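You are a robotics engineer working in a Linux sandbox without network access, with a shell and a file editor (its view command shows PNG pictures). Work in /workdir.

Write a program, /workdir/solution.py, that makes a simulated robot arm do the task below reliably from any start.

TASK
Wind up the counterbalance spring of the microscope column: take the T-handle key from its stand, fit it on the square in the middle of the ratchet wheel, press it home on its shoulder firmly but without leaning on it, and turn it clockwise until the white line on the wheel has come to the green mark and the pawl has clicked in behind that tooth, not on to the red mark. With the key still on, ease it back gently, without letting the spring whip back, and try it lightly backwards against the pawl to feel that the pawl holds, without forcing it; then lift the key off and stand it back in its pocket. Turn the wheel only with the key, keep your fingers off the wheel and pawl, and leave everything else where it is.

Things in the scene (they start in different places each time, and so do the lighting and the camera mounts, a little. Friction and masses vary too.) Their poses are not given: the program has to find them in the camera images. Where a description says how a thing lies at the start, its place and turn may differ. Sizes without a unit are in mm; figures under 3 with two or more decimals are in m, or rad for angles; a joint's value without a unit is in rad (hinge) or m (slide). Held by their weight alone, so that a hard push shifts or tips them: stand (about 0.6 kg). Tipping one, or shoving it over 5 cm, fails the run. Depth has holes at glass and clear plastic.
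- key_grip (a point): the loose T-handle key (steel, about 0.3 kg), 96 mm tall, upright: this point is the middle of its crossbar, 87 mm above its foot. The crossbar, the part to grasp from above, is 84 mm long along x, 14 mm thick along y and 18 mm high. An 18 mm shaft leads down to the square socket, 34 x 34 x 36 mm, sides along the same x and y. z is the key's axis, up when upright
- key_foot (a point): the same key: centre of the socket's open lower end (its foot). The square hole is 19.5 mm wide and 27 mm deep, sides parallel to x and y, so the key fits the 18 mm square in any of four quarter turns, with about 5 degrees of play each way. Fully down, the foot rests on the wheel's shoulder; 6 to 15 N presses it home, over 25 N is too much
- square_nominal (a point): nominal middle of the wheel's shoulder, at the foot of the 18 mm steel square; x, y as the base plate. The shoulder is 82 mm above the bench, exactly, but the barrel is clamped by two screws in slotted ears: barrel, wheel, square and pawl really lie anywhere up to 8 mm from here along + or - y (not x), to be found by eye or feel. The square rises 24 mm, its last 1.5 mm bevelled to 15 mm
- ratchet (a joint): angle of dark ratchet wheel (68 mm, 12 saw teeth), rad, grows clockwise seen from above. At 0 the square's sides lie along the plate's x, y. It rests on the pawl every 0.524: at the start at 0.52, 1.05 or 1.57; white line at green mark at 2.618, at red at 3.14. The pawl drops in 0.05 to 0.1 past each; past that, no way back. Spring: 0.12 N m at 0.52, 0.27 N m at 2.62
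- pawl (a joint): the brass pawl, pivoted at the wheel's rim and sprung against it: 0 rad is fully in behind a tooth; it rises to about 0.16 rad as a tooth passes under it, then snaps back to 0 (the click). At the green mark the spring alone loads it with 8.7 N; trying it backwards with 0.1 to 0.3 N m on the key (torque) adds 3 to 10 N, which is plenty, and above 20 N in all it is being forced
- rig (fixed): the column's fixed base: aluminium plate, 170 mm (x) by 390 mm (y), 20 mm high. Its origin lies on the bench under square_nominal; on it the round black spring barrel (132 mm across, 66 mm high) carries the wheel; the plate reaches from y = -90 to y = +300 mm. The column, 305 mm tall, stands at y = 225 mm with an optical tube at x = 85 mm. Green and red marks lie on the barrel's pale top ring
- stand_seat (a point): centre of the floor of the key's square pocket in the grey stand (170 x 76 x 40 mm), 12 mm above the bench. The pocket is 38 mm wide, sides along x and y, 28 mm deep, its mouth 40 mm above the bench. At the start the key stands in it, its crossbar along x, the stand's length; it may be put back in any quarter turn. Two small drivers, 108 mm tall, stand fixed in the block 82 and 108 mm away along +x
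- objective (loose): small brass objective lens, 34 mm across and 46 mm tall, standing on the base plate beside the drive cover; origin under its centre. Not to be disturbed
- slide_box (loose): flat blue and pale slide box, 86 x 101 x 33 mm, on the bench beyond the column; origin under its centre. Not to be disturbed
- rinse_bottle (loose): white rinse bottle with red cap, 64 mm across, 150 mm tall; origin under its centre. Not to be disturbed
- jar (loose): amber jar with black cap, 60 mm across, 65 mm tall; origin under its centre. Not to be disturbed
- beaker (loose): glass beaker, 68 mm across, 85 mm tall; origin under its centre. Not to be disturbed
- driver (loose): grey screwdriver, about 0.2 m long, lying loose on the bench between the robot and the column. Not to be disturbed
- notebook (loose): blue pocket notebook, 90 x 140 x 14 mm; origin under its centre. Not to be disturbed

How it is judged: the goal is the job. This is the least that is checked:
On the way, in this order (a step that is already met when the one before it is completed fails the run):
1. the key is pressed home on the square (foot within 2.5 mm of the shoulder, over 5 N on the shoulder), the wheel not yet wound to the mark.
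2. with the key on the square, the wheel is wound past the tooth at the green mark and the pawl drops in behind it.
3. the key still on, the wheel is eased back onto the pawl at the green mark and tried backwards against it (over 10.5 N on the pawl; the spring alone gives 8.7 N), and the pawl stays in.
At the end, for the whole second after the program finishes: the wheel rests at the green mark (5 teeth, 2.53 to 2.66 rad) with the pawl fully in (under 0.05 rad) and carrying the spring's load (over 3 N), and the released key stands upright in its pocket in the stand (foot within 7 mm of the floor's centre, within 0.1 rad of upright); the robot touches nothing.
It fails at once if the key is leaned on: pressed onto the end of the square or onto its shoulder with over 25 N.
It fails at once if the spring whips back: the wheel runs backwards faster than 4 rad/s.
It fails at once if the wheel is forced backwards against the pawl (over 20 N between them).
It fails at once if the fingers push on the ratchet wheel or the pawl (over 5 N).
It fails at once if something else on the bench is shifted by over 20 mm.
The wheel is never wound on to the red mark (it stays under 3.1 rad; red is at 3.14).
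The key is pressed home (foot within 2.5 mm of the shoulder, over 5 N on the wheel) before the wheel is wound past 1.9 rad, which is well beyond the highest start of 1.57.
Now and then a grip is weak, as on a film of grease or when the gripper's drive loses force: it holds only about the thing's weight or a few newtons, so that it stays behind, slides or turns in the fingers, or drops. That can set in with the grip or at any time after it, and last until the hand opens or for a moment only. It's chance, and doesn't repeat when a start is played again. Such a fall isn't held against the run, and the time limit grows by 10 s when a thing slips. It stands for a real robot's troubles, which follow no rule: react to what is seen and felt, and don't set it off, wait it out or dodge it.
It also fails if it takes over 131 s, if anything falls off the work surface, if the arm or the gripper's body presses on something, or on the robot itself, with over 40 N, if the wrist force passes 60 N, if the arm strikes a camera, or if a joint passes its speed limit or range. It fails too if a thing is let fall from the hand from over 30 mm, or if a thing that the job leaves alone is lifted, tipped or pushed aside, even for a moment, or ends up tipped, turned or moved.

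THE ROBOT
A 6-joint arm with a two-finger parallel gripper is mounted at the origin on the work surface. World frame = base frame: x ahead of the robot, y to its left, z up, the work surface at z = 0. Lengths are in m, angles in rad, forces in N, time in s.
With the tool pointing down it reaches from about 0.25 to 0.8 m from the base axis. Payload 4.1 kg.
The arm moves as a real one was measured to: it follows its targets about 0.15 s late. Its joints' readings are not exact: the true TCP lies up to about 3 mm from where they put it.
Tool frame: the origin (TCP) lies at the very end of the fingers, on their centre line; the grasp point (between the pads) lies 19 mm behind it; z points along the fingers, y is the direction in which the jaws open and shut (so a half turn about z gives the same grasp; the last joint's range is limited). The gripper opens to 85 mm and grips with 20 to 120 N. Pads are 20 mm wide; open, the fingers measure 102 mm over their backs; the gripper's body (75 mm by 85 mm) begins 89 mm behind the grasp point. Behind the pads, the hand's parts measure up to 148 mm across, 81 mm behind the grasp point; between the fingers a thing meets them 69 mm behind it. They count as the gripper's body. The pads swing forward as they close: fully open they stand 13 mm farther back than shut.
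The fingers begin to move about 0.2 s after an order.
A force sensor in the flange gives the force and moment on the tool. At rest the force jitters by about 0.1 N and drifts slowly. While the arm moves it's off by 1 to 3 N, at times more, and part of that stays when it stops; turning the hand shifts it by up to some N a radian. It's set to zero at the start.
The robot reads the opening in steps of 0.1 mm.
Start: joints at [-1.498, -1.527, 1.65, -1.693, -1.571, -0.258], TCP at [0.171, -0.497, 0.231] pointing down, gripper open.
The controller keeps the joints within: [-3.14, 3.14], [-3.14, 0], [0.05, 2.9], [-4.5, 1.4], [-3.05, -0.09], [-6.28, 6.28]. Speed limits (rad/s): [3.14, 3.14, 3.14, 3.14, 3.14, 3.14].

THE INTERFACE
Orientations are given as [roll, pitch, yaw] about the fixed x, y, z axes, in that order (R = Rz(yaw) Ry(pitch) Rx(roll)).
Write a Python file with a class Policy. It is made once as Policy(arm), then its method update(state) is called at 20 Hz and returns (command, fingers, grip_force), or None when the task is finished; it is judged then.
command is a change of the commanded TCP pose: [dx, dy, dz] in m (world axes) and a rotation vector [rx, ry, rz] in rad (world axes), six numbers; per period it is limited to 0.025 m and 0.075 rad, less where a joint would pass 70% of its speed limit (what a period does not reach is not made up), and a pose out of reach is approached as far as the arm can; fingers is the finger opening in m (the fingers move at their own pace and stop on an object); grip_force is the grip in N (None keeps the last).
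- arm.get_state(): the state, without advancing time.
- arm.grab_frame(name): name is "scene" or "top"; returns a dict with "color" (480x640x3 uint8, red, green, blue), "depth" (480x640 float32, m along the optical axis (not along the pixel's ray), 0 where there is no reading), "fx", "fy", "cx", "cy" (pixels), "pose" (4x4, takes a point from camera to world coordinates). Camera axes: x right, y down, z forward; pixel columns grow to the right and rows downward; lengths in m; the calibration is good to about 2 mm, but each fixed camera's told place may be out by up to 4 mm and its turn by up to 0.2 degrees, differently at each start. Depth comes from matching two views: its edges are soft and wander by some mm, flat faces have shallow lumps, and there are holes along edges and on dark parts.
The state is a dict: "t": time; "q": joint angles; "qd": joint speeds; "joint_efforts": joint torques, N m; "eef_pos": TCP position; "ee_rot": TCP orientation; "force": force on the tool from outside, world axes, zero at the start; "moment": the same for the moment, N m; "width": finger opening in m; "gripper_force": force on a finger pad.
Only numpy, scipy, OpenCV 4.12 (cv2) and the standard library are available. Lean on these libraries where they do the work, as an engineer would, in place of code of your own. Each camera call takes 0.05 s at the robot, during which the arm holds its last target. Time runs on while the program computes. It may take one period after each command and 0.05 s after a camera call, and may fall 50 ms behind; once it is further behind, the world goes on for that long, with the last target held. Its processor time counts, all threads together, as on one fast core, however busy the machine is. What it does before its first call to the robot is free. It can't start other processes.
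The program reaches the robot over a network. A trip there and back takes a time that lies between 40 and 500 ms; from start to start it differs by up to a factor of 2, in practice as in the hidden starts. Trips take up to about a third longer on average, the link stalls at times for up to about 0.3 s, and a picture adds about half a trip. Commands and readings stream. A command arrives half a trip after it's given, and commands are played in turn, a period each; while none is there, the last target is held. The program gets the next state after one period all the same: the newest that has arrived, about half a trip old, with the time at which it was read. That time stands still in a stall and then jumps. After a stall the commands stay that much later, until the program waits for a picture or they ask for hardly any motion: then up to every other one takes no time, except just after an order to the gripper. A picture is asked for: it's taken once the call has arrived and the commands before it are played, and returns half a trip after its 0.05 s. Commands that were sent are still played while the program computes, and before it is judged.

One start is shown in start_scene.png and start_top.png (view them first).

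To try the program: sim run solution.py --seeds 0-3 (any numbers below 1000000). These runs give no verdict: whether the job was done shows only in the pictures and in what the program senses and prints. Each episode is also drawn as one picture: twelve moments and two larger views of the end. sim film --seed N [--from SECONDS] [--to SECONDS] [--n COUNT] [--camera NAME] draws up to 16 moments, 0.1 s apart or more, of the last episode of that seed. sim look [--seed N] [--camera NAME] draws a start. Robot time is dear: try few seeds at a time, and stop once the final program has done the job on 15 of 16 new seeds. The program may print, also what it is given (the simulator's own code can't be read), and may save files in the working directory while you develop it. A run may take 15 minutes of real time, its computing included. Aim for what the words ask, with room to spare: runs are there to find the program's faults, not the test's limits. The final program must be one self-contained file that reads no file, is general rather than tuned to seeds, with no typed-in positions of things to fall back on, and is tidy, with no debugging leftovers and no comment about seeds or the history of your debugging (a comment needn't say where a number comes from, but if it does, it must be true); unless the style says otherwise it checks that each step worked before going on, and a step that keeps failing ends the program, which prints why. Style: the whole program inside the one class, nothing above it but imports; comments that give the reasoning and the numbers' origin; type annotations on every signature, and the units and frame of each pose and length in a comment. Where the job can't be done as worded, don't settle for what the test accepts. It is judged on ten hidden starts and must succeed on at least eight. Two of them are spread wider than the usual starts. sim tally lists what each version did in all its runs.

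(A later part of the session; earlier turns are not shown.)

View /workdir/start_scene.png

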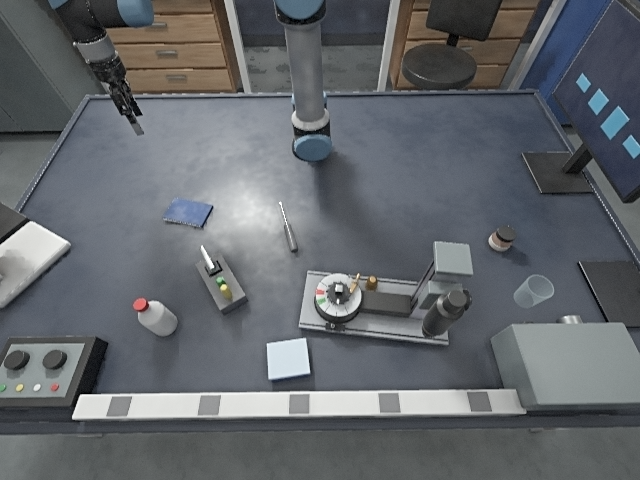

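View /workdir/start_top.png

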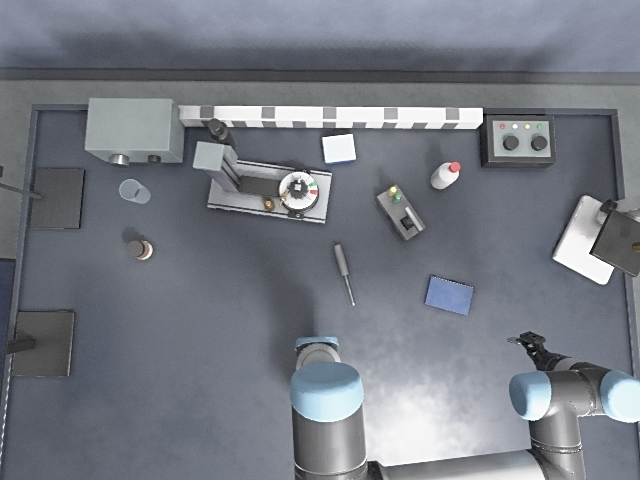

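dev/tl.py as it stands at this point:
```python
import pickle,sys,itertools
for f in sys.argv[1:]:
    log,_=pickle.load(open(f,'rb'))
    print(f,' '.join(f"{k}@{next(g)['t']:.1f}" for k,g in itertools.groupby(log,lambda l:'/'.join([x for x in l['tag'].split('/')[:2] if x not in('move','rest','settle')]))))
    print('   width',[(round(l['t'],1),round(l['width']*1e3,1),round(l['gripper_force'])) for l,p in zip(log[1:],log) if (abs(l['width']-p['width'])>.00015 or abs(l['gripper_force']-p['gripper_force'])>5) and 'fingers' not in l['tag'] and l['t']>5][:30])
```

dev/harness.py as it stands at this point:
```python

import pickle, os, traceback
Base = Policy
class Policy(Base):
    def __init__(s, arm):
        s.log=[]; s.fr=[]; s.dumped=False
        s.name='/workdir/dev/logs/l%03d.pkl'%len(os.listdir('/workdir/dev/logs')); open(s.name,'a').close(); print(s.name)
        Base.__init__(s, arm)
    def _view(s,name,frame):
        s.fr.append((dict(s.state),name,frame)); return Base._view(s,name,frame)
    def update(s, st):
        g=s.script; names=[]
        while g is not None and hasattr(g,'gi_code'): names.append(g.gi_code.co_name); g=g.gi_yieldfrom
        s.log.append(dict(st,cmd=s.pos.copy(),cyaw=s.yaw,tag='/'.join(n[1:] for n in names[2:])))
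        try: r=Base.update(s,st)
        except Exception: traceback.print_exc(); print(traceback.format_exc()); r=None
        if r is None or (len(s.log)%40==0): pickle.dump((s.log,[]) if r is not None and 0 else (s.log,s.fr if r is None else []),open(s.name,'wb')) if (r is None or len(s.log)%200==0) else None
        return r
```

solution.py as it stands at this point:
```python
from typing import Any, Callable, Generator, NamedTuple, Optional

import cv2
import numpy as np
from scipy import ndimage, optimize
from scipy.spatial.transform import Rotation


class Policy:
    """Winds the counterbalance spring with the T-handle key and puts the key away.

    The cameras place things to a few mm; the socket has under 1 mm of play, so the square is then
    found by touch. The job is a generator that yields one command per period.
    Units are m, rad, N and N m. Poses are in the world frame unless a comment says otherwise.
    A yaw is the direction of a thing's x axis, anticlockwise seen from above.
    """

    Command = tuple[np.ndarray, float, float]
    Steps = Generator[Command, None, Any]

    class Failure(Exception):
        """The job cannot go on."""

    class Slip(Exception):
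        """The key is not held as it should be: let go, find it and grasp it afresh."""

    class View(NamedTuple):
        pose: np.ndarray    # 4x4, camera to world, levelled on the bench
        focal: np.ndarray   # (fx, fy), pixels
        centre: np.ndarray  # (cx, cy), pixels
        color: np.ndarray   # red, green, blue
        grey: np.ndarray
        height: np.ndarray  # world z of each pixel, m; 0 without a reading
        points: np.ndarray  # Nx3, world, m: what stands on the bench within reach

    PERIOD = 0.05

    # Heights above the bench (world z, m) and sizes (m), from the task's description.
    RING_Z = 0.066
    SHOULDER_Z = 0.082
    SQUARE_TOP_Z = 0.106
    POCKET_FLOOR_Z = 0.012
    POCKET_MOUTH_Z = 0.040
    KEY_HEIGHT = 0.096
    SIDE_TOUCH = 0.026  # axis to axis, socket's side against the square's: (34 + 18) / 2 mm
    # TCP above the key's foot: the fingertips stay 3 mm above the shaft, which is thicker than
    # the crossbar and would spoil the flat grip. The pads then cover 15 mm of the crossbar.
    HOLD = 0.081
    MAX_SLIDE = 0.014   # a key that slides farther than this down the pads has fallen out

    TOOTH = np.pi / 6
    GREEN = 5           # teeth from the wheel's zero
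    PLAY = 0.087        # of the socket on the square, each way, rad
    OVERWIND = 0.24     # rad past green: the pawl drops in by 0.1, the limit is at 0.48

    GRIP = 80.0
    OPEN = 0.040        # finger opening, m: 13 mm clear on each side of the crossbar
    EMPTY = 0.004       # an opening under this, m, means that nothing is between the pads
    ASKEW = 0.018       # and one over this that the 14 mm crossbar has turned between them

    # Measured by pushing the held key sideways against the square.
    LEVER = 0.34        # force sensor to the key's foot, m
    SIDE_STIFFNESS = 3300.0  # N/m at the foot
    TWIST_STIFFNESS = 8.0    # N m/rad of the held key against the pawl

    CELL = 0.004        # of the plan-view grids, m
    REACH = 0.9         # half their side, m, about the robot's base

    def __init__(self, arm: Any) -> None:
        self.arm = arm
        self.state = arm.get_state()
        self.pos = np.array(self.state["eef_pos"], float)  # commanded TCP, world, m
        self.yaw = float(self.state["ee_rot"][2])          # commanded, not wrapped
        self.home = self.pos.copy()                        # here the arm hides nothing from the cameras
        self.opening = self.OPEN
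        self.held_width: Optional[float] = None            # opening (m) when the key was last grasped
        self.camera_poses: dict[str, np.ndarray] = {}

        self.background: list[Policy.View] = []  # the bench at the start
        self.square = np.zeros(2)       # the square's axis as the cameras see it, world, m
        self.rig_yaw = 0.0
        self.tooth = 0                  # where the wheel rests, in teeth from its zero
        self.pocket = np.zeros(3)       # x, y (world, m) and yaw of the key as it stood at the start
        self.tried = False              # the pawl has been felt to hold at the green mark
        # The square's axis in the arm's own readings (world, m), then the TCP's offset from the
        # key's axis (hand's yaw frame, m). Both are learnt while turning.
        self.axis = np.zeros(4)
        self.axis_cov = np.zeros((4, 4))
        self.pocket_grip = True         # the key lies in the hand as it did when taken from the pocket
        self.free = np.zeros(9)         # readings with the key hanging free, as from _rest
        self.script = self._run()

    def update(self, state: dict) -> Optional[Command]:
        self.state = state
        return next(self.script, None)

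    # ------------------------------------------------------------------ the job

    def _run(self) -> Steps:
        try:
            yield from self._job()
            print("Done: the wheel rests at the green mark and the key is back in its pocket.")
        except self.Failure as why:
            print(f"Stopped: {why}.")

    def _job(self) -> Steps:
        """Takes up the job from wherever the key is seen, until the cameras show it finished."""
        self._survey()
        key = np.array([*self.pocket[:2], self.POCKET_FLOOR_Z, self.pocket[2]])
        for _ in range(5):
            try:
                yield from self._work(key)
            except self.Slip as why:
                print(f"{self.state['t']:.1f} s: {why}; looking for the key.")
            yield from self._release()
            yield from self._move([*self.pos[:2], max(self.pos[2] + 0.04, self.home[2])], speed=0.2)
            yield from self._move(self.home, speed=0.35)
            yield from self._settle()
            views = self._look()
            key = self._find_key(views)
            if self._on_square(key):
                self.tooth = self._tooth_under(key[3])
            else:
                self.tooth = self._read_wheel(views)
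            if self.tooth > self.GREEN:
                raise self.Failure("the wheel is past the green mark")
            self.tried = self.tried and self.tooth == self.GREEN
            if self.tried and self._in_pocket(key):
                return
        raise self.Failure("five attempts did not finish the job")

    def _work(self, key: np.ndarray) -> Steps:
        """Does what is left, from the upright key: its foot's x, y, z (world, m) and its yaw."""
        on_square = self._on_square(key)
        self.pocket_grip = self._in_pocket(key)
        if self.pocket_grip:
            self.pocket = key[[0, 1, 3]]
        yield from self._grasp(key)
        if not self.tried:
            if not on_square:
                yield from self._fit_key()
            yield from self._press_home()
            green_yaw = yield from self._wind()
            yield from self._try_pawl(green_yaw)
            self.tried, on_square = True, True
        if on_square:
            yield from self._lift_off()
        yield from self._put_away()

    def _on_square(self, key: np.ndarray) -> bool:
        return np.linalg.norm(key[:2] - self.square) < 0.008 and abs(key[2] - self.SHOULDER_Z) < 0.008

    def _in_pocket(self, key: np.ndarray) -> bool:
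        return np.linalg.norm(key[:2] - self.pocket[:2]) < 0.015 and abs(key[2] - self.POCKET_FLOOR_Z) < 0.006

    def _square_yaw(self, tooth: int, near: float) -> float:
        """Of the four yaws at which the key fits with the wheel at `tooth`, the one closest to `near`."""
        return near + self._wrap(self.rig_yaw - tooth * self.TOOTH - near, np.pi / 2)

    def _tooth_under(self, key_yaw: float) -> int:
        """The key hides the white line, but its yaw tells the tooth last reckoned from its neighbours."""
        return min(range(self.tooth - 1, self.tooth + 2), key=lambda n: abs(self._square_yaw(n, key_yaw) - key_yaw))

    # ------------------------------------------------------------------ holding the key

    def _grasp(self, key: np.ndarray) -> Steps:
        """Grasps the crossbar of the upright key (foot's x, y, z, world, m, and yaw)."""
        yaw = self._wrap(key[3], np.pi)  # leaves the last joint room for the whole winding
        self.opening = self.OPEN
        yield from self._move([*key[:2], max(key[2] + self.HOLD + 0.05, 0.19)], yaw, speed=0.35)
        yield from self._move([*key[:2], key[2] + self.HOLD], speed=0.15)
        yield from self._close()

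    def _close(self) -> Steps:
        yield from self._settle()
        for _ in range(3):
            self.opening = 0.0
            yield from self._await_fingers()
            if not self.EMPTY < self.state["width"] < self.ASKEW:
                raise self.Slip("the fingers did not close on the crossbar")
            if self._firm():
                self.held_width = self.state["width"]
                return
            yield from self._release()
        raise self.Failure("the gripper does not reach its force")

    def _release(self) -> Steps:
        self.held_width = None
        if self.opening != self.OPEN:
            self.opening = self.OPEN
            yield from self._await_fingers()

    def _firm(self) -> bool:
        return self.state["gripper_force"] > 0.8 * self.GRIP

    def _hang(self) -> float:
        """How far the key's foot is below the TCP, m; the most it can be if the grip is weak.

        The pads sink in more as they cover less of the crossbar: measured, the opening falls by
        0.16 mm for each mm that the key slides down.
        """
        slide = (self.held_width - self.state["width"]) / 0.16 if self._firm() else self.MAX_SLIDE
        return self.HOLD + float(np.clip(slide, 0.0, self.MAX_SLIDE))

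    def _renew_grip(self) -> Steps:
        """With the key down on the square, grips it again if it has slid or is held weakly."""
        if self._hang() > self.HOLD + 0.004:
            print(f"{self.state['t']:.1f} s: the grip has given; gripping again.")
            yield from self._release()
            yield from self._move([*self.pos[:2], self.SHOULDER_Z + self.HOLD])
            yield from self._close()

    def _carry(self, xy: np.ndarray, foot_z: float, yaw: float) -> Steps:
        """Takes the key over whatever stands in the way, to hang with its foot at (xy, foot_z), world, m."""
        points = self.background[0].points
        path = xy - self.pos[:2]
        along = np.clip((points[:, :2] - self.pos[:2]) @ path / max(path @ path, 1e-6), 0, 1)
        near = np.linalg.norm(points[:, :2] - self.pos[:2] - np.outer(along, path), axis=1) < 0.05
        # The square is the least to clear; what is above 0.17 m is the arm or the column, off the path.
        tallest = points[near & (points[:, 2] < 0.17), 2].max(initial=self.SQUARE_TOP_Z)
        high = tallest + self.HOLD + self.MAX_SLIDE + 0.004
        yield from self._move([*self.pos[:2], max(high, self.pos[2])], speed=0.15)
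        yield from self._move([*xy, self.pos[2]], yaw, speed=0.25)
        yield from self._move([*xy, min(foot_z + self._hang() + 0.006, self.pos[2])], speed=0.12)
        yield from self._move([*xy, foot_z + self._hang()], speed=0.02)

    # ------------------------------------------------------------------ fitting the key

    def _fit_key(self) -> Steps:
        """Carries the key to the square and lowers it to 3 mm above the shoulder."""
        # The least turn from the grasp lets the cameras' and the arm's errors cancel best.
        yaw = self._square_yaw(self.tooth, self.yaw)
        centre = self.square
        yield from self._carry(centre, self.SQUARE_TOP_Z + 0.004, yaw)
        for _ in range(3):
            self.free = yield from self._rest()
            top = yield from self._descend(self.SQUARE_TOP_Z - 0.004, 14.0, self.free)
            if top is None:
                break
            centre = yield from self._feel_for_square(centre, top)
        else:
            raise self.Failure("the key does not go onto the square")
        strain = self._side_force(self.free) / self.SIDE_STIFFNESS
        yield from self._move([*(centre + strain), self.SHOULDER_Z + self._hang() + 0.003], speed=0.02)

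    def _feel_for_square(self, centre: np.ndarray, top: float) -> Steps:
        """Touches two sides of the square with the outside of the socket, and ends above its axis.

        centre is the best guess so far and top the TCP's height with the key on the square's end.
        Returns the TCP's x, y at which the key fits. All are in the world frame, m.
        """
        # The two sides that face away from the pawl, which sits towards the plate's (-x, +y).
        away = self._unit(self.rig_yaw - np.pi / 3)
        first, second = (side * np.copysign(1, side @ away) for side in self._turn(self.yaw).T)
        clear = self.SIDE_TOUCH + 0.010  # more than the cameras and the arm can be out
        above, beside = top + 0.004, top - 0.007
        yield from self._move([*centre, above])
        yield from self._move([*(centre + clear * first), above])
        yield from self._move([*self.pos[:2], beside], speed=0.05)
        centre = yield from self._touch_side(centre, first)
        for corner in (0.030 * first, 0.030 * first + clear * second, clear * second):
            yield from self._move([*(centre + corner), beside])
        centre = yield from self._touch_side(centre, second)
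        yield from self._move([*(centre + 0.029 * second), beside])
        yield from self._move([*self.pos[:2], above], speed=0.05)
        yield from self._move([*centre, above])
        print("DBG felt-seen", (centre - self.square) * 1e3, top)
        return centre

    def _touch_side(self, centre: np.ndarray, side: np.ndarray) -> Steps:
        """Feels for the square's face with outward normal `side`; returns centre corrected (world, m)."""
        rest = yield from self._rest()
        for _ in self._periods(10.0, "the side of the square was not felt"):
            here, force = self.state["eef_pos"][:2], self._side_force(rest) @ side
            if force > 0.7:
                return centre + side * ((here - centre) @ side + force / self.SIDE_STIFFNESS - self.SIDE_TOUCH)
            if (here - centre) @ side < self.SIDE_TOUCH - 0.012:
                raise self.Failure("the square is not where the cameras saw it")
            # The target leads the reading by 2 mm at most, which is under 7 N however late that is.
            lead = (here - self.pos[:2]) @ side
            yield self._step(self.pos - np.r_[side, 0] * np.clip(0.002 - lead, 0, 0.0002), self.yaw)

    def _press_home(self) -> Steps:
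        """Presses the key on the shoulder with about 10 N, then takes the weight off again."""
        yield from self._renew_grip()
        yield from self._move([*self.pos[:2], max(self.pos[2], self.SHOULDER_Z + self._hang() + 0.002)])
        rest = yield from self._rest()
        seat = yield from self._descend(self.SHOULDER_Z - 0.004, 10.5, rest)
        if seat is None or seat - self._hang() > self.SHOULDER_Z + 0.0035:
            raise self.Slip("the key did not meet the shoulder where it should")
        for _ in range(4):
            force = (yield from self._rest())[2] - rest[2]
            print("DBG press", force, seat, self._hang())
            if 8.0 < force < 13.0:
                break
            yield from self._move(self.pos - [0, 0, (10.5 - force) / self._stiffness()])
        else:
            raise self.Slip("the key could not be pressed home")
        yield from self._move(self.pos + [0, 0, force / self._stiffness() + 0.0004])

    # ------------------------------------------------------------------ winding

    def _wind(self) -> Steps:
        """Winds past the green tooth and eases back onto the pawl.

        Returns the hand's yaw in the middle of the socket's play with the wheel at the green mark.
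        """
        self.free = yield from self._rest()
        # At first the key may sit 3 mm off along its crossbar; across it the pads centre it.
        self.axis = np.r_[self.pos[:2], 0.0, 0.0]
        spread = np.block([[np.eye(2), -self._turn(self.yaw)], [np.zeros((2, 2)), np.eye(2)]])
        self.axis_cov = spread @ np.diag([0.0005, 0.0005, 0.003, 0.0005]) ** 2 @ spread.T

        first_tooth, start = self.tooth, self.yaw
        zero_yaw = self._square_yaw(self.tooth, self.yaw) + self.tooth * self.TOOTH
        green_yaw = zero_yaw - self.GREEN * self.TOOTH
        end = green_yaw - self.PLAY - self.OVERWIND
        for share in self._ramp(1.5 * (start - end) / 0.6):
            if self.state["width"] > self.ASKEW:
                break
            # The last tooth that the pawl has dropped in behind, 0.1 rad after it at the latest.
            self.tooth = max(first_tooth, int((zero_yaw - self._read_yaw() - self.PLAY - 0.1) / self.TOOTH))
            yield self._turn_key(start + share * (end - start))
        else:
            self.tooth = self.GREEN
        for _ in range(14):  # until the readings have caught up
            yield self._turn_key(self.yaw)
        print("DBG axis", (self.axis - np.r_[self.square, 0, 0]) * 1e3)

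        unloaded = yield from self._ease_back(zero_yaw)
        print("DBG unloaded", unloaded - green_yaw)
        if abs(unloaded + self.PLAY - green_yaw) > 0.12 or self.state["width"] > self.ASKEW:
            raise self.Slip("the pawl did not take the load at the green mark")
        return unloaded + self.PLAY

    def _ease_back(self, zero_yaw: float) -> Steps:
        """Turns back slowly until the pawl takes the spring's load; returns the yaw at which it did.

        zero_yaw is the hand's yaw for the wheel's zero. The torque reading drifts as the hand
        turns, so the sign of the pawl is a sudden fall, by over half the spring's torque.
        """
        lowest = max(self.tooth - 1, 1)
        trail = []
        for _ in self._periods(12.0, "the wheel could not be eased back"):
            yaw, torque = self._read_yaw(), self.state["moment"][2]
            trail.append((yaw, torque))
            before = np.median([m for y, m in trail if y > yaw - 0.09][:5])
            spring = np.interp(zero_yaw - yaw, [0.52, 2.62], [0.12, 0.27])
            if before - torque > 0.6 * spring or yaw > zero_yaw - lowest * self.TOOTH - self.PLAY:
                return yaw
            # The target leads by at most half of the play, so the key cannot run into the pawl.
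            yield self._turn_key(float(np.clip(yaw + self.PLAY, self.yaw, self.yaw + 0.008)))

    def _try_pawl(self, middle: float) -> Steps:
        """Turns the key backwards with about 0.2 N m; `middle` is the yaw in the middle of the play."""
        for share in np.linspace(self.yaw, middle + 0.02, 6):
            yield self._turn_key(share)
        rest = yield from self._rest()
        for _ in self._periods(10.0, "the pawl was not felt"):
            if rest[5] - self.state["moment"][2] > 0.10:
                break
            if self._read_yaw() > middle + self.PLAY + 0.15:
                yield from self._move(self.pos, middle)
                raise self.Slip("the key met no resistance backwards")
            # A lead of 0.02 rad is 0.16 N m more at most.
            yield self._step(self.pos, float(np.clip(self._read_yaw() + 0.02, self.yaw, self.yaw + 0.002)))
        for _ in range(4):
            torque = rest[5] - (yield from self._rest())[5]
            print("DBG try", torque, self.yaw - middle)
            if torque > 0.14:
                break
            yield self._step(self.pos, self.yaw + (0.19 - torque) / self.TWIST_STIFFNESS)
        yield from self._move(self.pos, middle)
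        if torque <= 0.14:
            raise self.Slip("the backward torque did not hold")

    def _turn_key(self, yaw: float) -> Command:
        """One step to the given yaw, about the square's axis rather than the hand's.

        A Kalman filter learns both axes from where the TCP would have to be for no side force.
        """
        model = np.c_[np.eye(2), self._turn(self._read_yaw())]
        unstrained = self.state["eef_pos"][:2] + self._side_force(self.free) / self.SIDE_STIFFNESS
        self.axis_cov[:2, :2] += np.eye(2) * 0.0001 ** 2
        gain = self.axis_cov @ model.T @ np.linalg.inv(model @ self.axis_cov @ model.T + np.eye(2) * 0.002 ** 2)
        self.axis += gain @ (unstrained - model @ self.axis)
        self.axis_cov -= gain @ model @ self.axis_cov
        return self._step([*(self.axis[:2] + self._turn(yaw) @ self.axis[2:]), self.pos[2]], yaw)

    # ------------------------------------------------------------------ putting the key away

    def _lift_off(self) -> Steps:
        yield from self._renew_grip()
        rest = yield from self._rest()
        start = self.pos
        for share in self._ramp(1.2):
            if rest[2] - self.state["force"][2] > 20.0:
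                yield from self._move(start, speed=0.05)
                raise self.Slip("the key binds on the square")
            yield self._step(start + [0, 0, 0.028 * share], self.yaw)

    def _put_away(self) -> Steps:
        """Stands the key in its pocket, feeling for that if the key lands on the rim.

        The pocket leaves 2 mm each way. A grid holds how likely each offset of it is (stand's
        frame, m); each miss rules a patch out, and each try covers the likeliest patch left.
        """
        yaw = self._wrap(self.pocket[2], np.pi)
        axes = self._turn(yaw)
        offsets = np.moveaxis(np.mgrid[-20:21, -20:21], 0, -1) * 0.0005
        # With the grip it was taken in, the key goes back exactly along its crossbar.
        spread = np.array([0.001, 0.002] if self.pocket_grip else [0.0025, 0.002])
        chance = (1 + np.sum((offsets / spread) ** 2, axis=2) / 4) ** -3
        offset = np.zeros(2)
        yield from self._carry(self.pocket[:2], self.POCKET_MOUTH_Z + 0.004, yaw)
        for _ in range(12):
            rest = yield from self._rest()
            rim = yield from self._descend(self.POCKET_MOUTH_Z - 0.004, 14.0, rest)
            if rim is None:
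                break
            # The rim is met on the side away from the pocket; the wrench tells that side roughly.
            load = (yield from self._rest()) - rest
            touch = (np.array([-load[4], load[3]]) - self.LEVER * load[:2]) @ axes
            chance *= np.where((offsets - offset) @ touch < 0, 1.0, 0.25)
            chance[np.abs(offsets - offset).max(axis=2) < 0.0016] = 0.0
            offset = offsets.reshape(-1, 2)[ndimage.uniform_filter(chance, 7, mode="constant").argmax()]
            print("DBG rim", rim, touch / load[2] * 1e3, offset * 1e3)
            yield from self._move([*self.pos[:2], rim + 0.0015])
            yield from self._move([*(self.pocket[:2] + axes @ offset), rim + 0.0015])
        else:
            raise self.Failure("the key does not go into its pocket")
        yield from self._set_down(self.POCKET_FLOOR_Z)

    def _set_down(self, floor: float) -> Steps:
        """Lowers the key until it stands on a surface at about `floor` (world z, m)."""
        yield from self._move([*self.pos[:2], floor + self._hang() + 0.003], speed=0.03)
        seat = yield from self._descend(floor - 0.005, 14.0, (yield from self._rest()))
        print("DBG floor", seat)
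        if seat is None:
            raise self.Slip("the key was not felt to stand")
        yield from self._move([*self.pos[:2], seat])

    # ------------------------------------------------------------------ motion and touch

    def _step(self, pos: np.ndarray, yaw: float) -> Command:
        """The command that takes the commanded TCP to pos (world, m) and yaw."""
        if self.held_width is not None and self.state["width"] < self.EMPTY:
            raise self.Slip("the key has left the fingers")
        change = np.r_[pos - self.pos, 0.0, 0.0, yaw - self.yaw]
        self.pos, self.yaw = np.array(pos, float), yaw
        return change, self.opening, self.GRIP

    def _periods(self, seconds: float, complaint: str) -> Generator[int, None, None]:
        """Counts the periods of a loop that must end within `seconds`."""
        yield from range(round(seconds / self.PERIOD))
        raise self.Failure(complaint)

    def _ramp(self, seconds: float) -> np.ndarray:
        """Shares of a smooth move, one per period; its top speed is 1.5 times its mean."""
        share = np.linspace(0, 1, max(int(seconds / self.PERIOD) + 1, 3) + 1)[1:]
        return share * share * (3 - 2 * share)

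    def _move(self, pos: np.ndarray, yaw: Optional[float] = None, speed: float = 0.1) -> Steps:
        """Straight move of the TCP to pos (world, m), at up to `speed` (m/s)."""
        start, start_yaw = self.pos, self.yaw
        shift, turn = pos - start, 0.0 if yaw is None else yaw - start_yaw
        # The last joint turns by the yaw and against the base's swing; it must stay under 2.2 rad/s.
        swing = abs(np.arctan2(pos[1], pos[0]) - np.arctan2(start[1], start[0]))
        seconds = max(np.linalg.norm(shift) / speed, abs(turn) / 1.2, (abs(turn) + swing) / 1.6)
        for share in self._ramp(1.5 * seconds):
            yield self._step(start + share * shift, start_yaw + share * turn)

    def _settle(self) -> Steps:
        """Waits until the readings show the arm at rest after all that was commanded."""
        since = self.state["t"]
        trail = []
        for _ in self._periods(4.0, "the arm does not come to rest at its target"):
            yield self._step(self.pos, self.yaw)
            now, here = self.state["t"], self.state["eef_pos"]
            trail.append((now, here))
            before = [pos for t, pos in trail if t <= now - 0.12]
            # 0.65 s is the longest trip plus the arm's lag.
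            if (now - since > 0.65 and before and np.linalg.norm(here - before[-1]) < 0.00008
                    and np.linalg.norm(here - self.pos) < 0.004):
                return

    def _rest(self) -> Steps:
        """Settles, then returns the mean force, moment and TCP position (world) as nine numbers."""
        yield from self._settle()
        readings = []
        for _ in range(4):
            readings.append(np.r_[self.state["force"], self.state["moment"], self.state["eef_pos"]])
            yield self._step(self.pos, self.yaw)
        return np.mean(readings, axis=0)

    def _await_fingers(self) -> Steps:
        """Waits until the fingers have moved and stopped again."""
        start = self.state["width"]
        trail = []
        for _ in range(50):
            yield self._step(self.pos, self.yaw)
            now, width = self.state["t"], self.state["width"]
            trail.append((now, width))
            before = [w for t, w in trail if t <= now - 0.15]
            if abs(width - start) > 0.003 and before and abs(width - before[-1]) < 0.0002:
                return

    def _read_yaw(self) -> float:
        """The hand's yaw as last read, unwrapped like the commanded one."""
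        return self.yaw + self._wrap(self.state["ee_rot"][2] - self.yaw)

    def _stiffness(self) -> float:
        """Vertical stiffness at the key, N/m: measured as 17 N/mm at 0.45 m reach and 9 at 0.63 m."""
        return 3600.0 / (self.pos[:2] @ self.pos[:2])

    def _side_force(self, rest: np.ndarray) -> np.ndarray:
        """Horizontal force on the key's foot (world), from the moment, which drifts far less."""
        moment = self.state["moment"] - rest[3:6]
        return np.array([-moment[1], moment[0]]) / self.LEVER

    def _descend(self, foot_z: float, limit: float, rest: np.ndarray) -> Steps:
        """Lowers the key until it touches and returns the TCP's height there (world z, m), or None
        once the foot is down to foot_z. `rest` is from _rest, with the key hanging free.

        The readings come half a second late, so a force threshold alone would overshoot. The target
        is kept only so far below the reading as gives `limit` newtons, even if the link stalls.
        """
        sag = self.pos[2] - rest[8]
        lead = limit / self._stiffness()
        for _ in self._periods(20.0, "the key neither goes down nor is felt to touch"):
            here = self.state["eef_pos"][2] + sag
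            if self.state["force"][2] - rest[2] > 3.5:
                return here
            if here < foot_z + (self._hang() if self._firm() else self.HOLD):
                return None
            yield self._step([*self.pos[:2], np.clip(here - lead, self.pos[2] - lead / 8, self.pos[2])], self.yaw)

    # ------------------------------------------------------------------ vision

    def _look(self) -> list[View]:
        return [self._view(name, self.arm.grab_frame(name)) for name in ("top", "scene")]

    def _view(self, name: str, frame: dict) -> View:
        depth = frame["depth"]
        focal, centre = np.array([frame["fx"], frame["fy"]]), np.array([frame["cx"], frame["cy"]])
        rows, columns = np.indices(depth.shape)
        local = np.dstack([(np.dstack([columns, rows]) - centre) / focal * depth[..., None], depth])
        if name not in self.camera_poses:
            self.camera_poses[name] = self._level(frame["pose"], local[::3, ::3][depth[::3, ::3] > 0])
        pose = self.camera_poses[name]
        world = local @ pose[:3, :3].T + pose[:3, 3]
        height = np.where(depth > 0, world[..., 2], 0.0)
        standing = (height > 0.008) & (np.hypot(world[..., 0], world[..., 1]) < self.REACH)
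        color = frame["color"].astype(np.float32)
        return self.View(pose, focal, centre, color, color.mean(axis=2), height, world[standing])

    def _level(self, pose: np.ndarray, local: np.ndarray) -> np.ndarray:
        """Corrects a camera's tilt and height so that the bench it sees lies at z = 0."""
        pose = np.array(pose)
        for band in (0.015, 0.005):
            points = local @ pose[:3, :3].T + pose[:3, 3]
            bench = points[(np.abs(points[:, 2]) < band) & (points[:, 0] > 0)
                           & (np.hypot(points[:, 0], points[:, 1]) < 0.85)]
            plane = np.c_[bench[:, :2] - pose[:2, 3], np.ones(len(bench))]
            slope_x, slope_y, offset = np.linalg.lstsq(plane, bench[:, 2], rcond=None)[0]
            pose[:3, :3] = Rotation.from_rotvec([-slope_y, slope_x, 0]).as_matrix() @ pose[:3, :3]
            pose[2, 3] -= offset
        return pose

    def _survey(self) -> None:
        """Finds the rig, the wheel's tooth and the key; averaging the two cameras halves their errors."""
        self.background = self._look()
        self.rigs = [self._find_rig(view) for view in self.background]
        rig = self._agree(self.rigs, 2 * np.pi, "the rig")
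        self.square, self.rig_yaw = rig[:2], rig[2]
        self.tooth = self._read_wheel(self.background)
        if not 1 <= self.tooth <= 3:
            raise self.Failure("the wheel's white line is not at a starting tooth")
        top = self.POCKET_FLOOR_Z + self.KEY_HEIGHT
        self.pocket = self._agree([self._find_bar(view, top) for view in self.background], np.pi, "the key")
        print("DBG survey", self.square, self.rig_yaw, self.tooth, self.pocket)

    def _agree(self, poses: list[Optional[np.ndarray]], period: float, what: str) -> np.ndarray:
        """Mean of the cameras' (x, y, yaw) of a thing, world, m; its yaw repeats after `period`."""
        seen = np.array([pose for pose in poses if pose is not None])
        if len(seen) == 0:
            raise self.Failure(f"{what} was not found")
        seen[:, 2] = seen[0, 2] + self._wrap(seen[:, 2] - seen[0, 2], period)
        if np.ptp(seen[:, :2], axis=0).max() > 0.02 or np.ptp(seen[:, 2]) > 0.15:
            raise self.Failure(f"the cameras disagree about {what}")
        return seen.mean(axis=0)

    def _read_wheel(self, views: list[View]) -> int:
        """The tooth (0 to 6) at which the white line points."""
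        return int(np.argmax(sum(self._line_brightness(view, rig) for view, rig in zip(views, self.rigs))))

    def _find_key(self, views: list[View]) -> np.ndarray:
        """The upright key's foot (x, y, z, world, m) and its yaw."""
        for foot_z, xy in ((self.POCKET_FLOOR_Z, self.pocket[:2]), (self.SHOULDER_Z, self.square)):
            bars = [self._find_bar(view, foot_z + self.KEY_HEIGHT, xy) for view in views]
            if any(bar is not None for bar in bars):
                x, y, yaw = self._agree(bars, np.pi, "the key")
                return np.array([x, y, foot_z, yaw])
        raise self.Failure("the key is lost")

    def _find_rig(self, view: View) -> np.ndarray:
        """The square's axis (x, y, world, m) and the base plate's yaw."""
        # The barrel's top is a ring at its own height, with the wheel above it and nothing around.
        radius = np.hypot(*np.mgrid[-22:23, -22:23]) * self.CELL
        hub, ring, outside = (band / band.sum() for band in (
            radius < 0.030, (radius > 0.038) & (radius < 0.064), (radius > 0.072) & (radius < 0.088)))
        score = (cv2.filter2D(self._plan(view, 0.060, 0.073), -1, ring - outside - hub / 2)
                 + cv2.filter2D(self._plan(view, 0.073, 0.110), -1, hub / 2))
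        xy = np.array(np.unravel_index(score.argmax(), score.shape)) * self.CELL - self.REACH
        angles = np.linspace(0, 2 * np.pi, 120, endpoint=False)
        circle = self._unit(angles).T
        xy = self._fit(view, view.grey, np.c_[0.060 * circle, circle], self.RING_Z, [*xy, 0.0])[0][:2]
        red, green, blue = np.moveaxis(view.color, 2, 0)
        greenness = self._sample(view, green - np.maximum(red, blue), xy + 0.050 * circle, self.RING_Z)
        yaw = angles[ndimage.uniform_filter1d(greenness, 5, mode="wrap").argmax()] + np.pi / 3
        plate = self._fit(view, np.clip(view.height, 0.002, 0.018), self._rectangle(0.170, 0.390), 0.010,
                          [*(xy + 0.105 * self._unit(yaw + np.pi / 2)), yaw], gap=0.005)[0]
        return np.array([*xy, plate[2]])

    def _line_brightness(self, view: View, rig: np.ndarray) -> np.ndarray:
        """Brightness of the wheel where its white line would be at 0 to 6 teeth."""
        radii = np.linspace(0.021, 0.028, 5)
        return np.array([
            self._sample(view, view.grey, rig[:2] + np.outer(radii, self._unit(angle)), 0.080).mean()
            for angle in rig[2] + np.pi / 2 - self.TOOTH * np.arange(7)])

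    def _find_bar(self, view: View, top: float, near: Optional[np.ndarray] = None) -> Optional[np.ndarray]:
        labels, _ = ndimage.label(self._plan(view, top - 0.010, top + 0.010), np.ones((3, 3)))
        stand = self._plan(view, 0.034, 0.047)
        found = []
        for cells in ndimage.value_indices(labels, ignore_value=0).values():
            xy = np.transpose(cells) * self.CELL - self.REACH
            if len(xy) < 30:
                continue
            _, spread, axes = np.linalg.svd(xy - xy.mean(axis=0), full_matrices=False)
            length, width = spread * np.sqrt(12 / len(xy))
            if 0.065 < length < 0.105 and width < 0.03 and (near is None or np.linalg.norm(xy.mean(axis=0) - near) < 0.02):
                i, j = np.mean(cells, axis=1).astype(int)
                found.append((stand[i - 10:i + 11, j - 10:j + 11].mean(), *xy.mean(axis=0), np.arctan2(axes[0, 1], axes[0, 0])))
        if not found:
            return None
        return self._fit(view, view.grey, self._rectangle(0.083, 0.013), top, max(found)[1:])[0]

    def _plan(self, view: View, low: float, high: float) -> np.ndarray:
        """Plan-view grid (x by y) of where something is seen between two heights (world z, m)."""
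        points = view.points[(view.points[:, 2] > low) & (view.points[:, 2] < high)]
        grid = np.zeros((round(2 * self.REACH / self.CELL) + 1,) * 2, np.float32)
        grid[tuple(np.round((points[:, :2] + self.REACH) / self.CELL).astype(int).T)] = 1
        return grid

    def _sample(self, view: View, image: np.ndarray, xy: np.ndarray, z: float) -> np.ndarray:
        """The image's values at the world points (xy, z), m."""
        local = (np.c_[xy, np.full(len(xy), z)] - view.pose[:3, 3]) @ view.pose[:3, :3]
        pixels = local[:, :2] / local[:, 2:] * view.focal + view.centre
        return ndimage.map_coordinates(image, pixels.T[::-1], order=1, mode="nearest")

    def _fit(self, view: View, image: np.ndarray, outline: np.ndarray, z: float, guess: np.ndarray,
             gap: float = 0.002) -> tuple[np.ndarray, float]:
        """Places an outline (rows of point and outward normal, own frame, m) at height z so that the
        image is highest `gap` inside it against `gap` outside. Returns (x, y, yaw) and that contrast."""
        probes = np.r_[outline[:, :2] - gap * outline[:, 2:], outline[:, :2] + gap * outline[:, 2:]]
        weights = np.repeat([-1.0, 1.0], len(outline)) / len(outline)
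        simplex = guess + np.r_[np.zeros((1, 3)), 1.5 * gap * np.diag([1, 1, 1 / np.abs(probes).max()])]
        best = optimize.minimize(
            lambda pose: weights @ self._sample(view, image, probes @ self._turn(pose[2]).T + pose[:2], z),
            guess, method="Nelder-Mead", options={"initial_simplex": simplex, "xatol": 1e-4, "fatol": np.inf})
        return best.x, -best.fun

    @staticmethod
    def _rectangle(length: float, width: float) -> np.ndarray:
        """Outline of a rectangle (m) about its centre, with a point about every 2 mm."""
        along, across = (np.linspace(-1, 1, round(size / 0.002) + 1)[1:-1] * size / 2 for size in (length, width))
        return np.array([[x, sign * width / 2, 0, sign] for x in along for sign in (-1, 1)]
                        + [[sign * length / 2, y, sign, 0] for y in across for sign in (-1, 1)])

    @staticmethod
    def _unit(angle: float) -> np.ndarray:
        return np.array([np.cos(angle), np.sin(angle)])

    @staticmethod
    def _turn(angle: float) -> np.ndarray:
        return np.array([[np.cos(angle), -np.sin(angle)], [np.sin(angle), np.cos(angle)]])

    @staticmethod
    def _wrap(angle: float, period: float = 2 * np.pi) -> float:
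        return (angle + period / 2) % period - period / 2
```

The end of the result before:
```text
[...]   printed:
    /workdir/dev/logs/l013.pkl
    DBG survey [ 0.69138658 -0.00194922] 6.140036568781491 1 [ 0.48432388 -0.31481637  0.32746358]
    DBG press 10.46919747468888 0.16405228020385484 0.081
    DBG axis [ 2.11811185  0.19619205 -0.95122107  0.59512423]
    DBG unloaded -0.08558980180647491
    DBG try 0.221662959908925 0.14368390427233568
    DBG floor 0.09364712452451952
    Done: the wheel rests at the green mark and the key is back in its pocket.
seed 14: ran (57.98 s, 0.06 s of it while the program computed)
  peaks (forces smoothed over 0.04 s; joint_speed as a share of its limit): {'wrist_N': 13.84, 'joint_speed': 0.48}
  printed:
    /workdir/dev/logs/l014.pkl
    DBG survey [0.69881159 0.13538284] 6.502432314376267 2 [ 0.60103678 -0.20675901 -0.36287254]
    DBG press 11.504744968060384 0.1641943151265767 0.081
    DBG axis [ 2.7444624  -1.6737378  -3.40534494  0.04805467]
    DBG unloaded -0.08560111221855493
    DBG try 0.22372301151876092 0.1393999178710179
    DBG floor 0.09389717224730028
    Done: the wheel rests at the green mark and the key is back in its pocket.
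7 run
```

```bash
cd /workdir; python3 dev/tl.py dev/logs/l00[78].pkl; python3 - <<'E'
import pickle,numpy as np
np.set_printoptions(precision=2,suppress=True,linewidth=200)
for n in range(7,15):
    log,_=pickle.load(open(f'dev/logs/l{n:03d}.pkl','rb'))
    i=[k for k,l in enumerate(log) if l['tag']=='work/fit_key/descend']; i0=i[0]; i1=next((k for k,k2 in zip(i,i[1:]) if k2!=k+1),i[-1])
    b=log[i0]; print(n)
    for l in log[i1-9:i1+10:3]:
        m=l['moment']-b['moment']; print('  ',round(l['eef_pos'][2]*1e3,2),np.array([-m[1],m[0]])/.34,l['force']-b['force'])
E
```

View /workdir/pics/film_22_5.png

```text
dev/logs/l007.pkl @0.0 work/grasp@1.1 work/fit_key@5.7 work/press_home@29.1 work/wind@32.1 work/try_pawl@40.5 work/lift_off@46.2 work/put_away@48.2 release/await_fingers@60.0 @61.0
   width []
dev/logs/l008.pkl @0.0 work/grasp@1.1 work/fit_key@5.8 work/press_home@19.0 work/wind@24.1 work/try_pawl@32.6 work/lift_off@38.5 work/put_away@40.5 release/await_fingers@53.2 @54.1
   width []
7
   187.57 [ 0.05 -0.02] [-0.04 -0.25 -0.58]
   187.15 [-0.01 -0.01] [-0.16 -0.19 -0.41]
   186.5 [-0.46  0.63] [-0.61  0.57  1.7 ]
   186.08 [-0.82  1.18] [-0.98  0.65  3.67]
   185.94 [-1.17  1.08] [-0.97  0.63  5.95]
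   185.53 [-1.29  1.79] [-2.04  1.25  0.1 ]
   185.47 [-0.24  1.53] [-0.49  1.18 -1.87]
8
   183.3 [-0.15  0.55] [-0.5   0.84  0.05]
   183.14 [-0.12  0.55] [-0.41  0.52 -0.25]
   182.93 [-0.13  0.56] [-0.23  0.66 -0.13]
   182.71 [-0.16  0.56] [-0.16  0.36 -0.15]
   182.5 [-0.17  0.58] [-0.38  0.63 -0.14]
   182.29 [-0.19  0.59] [-0.02  0.75 -0.21]
   182.14 [-0.15  0.56] [-0.29  0.68  0.01]
9
   187.37 [-0.06  0.07] [-0.13  0.1   0.01]
   187.01 [-0.36  0.4 ] [0.   0.36 0.89]
   186.71 [-0.71  0.69] [-0.28  0.62  2.1 ]
   186.36 [-1.21  1.08] [-0.75  0.66  3.43]
   186.12 [-1.5   1.36] [-1.18  1.13  3.86]
   185.92 [-2.01  1.38] [-1.45  1.38  6.42]
   186.04 [-1.65  1.74] [-1.2   1.71  2.97]
10
   186.55 [ 0.   -0.02] [ 0.19 -0.22 -0.41]
   186.25 [-0.06 -0.01] [ 0.1  -0.28  0.04]
   185.74 [-0.22  0.37] [0.01 0.14 1.12]
   185.45 [-0.55  0.67] [-0.52  0.27  3.37]
   185.16 [-0.7   0.84] [-0.48  0.38  3.97]
   184.56 [-0.4   1.23] [-0.22  0.77  0.42]
   184.21 [-0.41  1.29] [-0.43  0.87  0.44]
11
   187.25 [-0.   -0.03] [-0.06 -0.01 -0.36]
   186.62 [-0.   -0.01] [ 0.31 -0.16  0.15]
   186.19 [-0.34  0.26] [-0.1  -0.21  1.14]
   185.86 [-0.98  0.2 ] [-0.99 -0.32  4.26]
   185.17 [-0.59  0.86] [-0.82  0.2   0.3 ]
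   184.56 [-0.69  0.87] [-0.81  0.26  0.67]
   184.81 [-0.58  0.69] [-0.71 -0.08 -0.86]
12
   186.44 [-0.02 -0.11] [ 0.25  0.82 -0.08]
   186.04 [0.02 0.02] [-0.25  0.78  0.6 ]
   185.78 [-0.14  0.23] [-0.26  0.8   1.76]
   185.56 [-0.64  0.17] [-0.37  0.7   4.6 ]
   185.4 [-0.98  0.05] [-0.61  0.72  6.76]
   185.27 [-1.33 -0.06] [-0.86  0.54  8.46]
   185.68 [-0.16  0.57] [ 0.35  1.17 -0.71]
13
   183.89 [-0.01  0.01] [ 0.59 -0.29 -0.06]
   183.41 [0.02 0.03] [ 0.78 -0.17 -0.47]
   182.97 [0.01 0.01] [ 0.5  -0.43 -0.03]
   182.61 [-0.01  0.03] [ 0.52 -0.4   0.05]
   182.06 [-0.02 -0.01] [ 0.39 -0.09 -0.1 ]
   181.6 [ 0.   -0.01] [ 0.23 -0.15  0.13]
   181.18 [-0.02 -0.02] [ 0.19 -0.22  0.34]
14
   183.93 [1.34 1.12] [0.82 0.96 0.44]
   183.23 [1.36 1.15] [1.22 0.83 0.65]
   182.81 [1.34 1.15] [1.32 0.85 0.61]
   182.47 [1.36 1.16] [1.   0.84 1.02]
   182.23 [1.36 1.17] [1.38 0.6  0.96]
   181.82 [1.37 1.19] [1.22 0.87 0.93]
   181.22 [1.41 1.18] [0.99 0.79 0.9 ]
```

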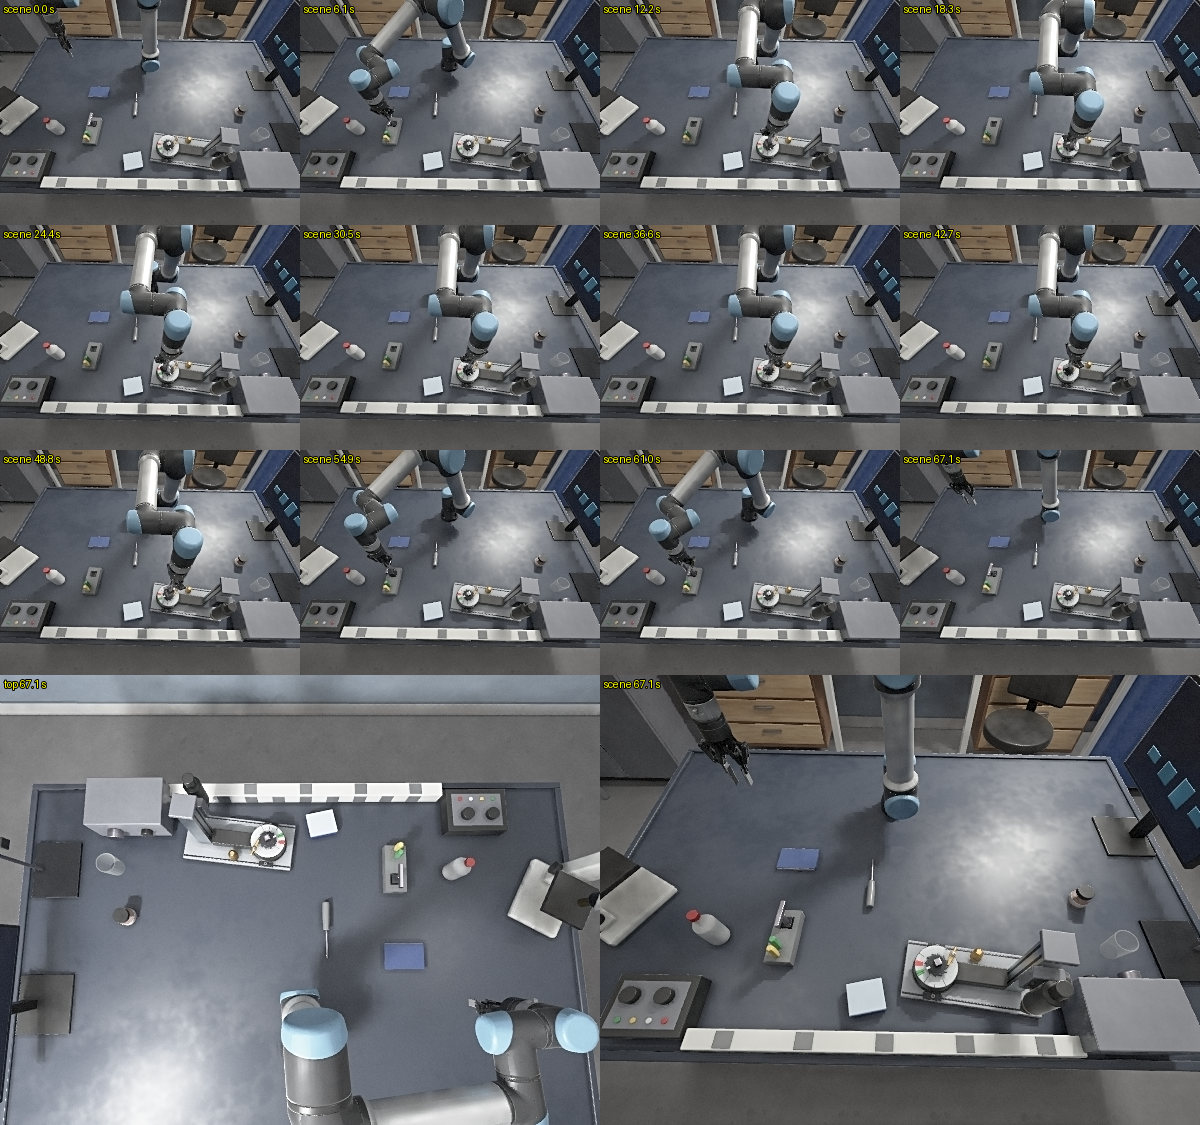

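```bash
cd /workdir; python3 - <<'E'
s=open('solution.py').read()
def rep(a,b):
    global s
    assert s.count(a)==1,(a,s.count(a)); s=s.replace(a,b)
rep("top = yield from self._descend(self.SQUARE_TOP_Z - 0.004, 14.0, self.free)","# Sliding in over the bevel takes up to about 8 N.\n            top = yield from self._descend(self.SQUARE_TOP_Z - 0.004, 14.0, self.free, touch=9.0)")
rep("limit: float, rest: np.ndarray) -> Steps:","limit: float, rest: np.ndarray, touch: float = 3.5) -> Steps:")
rep('''            if self.state["force"][2] - rest[2] > 3.5:
                return here
            if here < foot_z + (self._hang() if self._firm() else self.HOLD):
                return None
''','''            force = self.state["force"][2] - rest[2]
            if force > touch:
                return here
            if here < foot_z + (self._hang() if self._firm() else self.HOLD):
                return here if force > 4.0 else None  # a weak grip slides before `touch` is reached
''')
rep('measured as 17 N/mm at 0.45 m reach and 9 at 0.63 m."""\n        return 3600.0 / (self.pos[:2] @ self.pos[:2])','measured as 14 N/mm at 0.45 m reach and 8 at 0.71 m."""\n        return 5100.0 / np.linalg.norm(self.pos[:2]) ** 1.3')
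rep("middle + 0.02, 6)","middle + 0.05, 8)")
rep('[2] > 0.10:','[2] > 0.08:')
rep("A lead of 0.02 rad is 0.16","A lead of 0.015 rad is 0.12")
rep("self._read_yaw() + 0.02,","self._read_yaw() + 0.015,")
open('solution.py','w').write(s)
h=open('dev/harness.py').read()
h=h.replace("'/workdir/dev/logs/l%03d.pkl'%len(os.listdir('/workdir/dev/logs'))","'/workdir/dev/logs/l%03d_%03d.pkl'%(len(os.listdir('/workdir/dev/logs')),int(abs(arm.get_state()['qd'][0])*1e9+int.from_bytes(os.urandom(2),'big'))%1000)")
h=h.replace("        if r is None or (len","""        D=globals().get('DROP')
        if D and r is not None:
            s.nd=getattr(s,'nd',0)+(getattr(s,'nd',0)>0 or (D[0] in s.log[-1]['tag'] and D[1](s)))
            if 0<s.nd<=D[2]:
                r=(r[0],D[3],r[2])
                if s.nd==1: print('INJECT',st['t'],s.pos)
        if r is None or (len""")
open('dev/harness.py','w').write(h)
E
cat > dev/drop.sh <<'E'
cd /workdir; (cat solution.py; echo; echo "DROP=$2"; cat dev/harness.py) > dev/run$1.py; sim run dev/run$1.py --seeds $1-$1 > dev/out$1.txt 2>&1; cat dev/out$1.txt
E
sh dev/drop.sh 15 "('fit_key/carry',lambda s:s.pos[1]>s.pocket[1]+.05,4,.02)"
sh dev/drop.sh 16 "('fit_key/carry',lambda s:s.pos[2]>.17,4,.02)"
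sh dev/drop.sh 17 "('fit_key/rest',lambda s:True,4,.02)"
sh dev/drop.sh 18 "('fit_key/carry',lambda s:s.pos[1]>s.square[1]-.09,4,.02)"
```

```text
seed 15: ran (17.63 s, 0.07 s of it while the program computed)
  peaks (forces smoothed over 0.04 s; joint_speed as a share of its limit): {'wrist_N': 5.89, 'joint_speed': 0.24}
  printed:
    /workdir/dev/logs/l015_436.pkl
    DBG survey [0.67348809 0.08290253] 6.009343544446804 1 [ 0.59479184 -0.23573814  0.26499269]
    INJECT 7.9833 [ 0.60937278 -0.1767      0.21225278]
    9.1 s: the key has left the fingers; looking for the key.
    Stopped: the key is lost.
seed 15 drawn, picture: /workdir/pics/film_30_15.png
1 run
seed 16: ran (13.43 s, 0.06 s of it while the program computed)
  peaks (forces smoothed over 0.04 s; joint_speed as a share of its limit): {'wrist_N': 3.88, 'joint_speed': 0.25}
  printed:
    /workdir/dev/logs/l016_267.pkl
    DBG survey [0.6533927 0.0676351] 6.191811406637024 1 [ 0.41859696 -0.3629872   0.39836138]
    INJECT 6.3667 [ 0.41859696 -0.3629872   0.17357121]
    7.3 s: the key has left the fingers; looking for the key.
    Stopped: the key is lost.
seed 16 drawn, picture: /workdir/pics/film_31_16.png
1 run
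seed 17: ran (59.43 s, 0.07 s of it while the program computed)
  peaks (forces smoothed over 0.04 s; joint_speed as a share of its limit): {'wrist_N': 11.92, 'joint_speed': 0.44}
  printed:
    /workdir/dev/logs/l017_444.pkl
    DBG survey [ 0.68566587 -0.01322389] 6.202953763255358 2 [ 0.54540592 -0.29093762  0.14016505]
    INJECT 9.425 [ 0.68566587 -0.01322389  0.191     ]
    10.3 s: the key has left the fingers; looking for the key.
    DBG press 10.449963572420174 0.16396853703627876 0.081
    DBG axis [ 0.9301826   0.29621496 -1.0825194   0.14736725]
    DBG unloaded -0.0860109498332049
    DBG try 0.13664487200185155 0.13232398189701244
    DBG try 0.2137806048883738 0.13899337289678104
    DBG floor 0.09364187522403504
    Done: the wheel rests at the green mark and the key is back in its pocket.
seed 17 drawn, picture: /workdir/pics/film_32_17.png
1 run
seed 18: ran (16.62 s, 0.07 s of it while the program computed)
  peaks (forces smoothed over 0.04 s; joint_speed as a share of its limit): {'wrist_N': 6.82, 'joint_speed': 0.27}
  printed:
    /workdir/dev/logs/l018_636.pkl
    DBG survey [0.52450604 0.06041467] 6.030439490183688 2 [ 0.41879439 -0.26966191  0.07175378]
    INJECT 8.35 [ 0.49709932 -0.02516074  0.21072694]
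    9.2 s: the key has left the fingers; looking for the key.
    Stopped: the key is lost.
seed 18 drawn, picture: /workdir/pics/film_33_18.png
1 run
```

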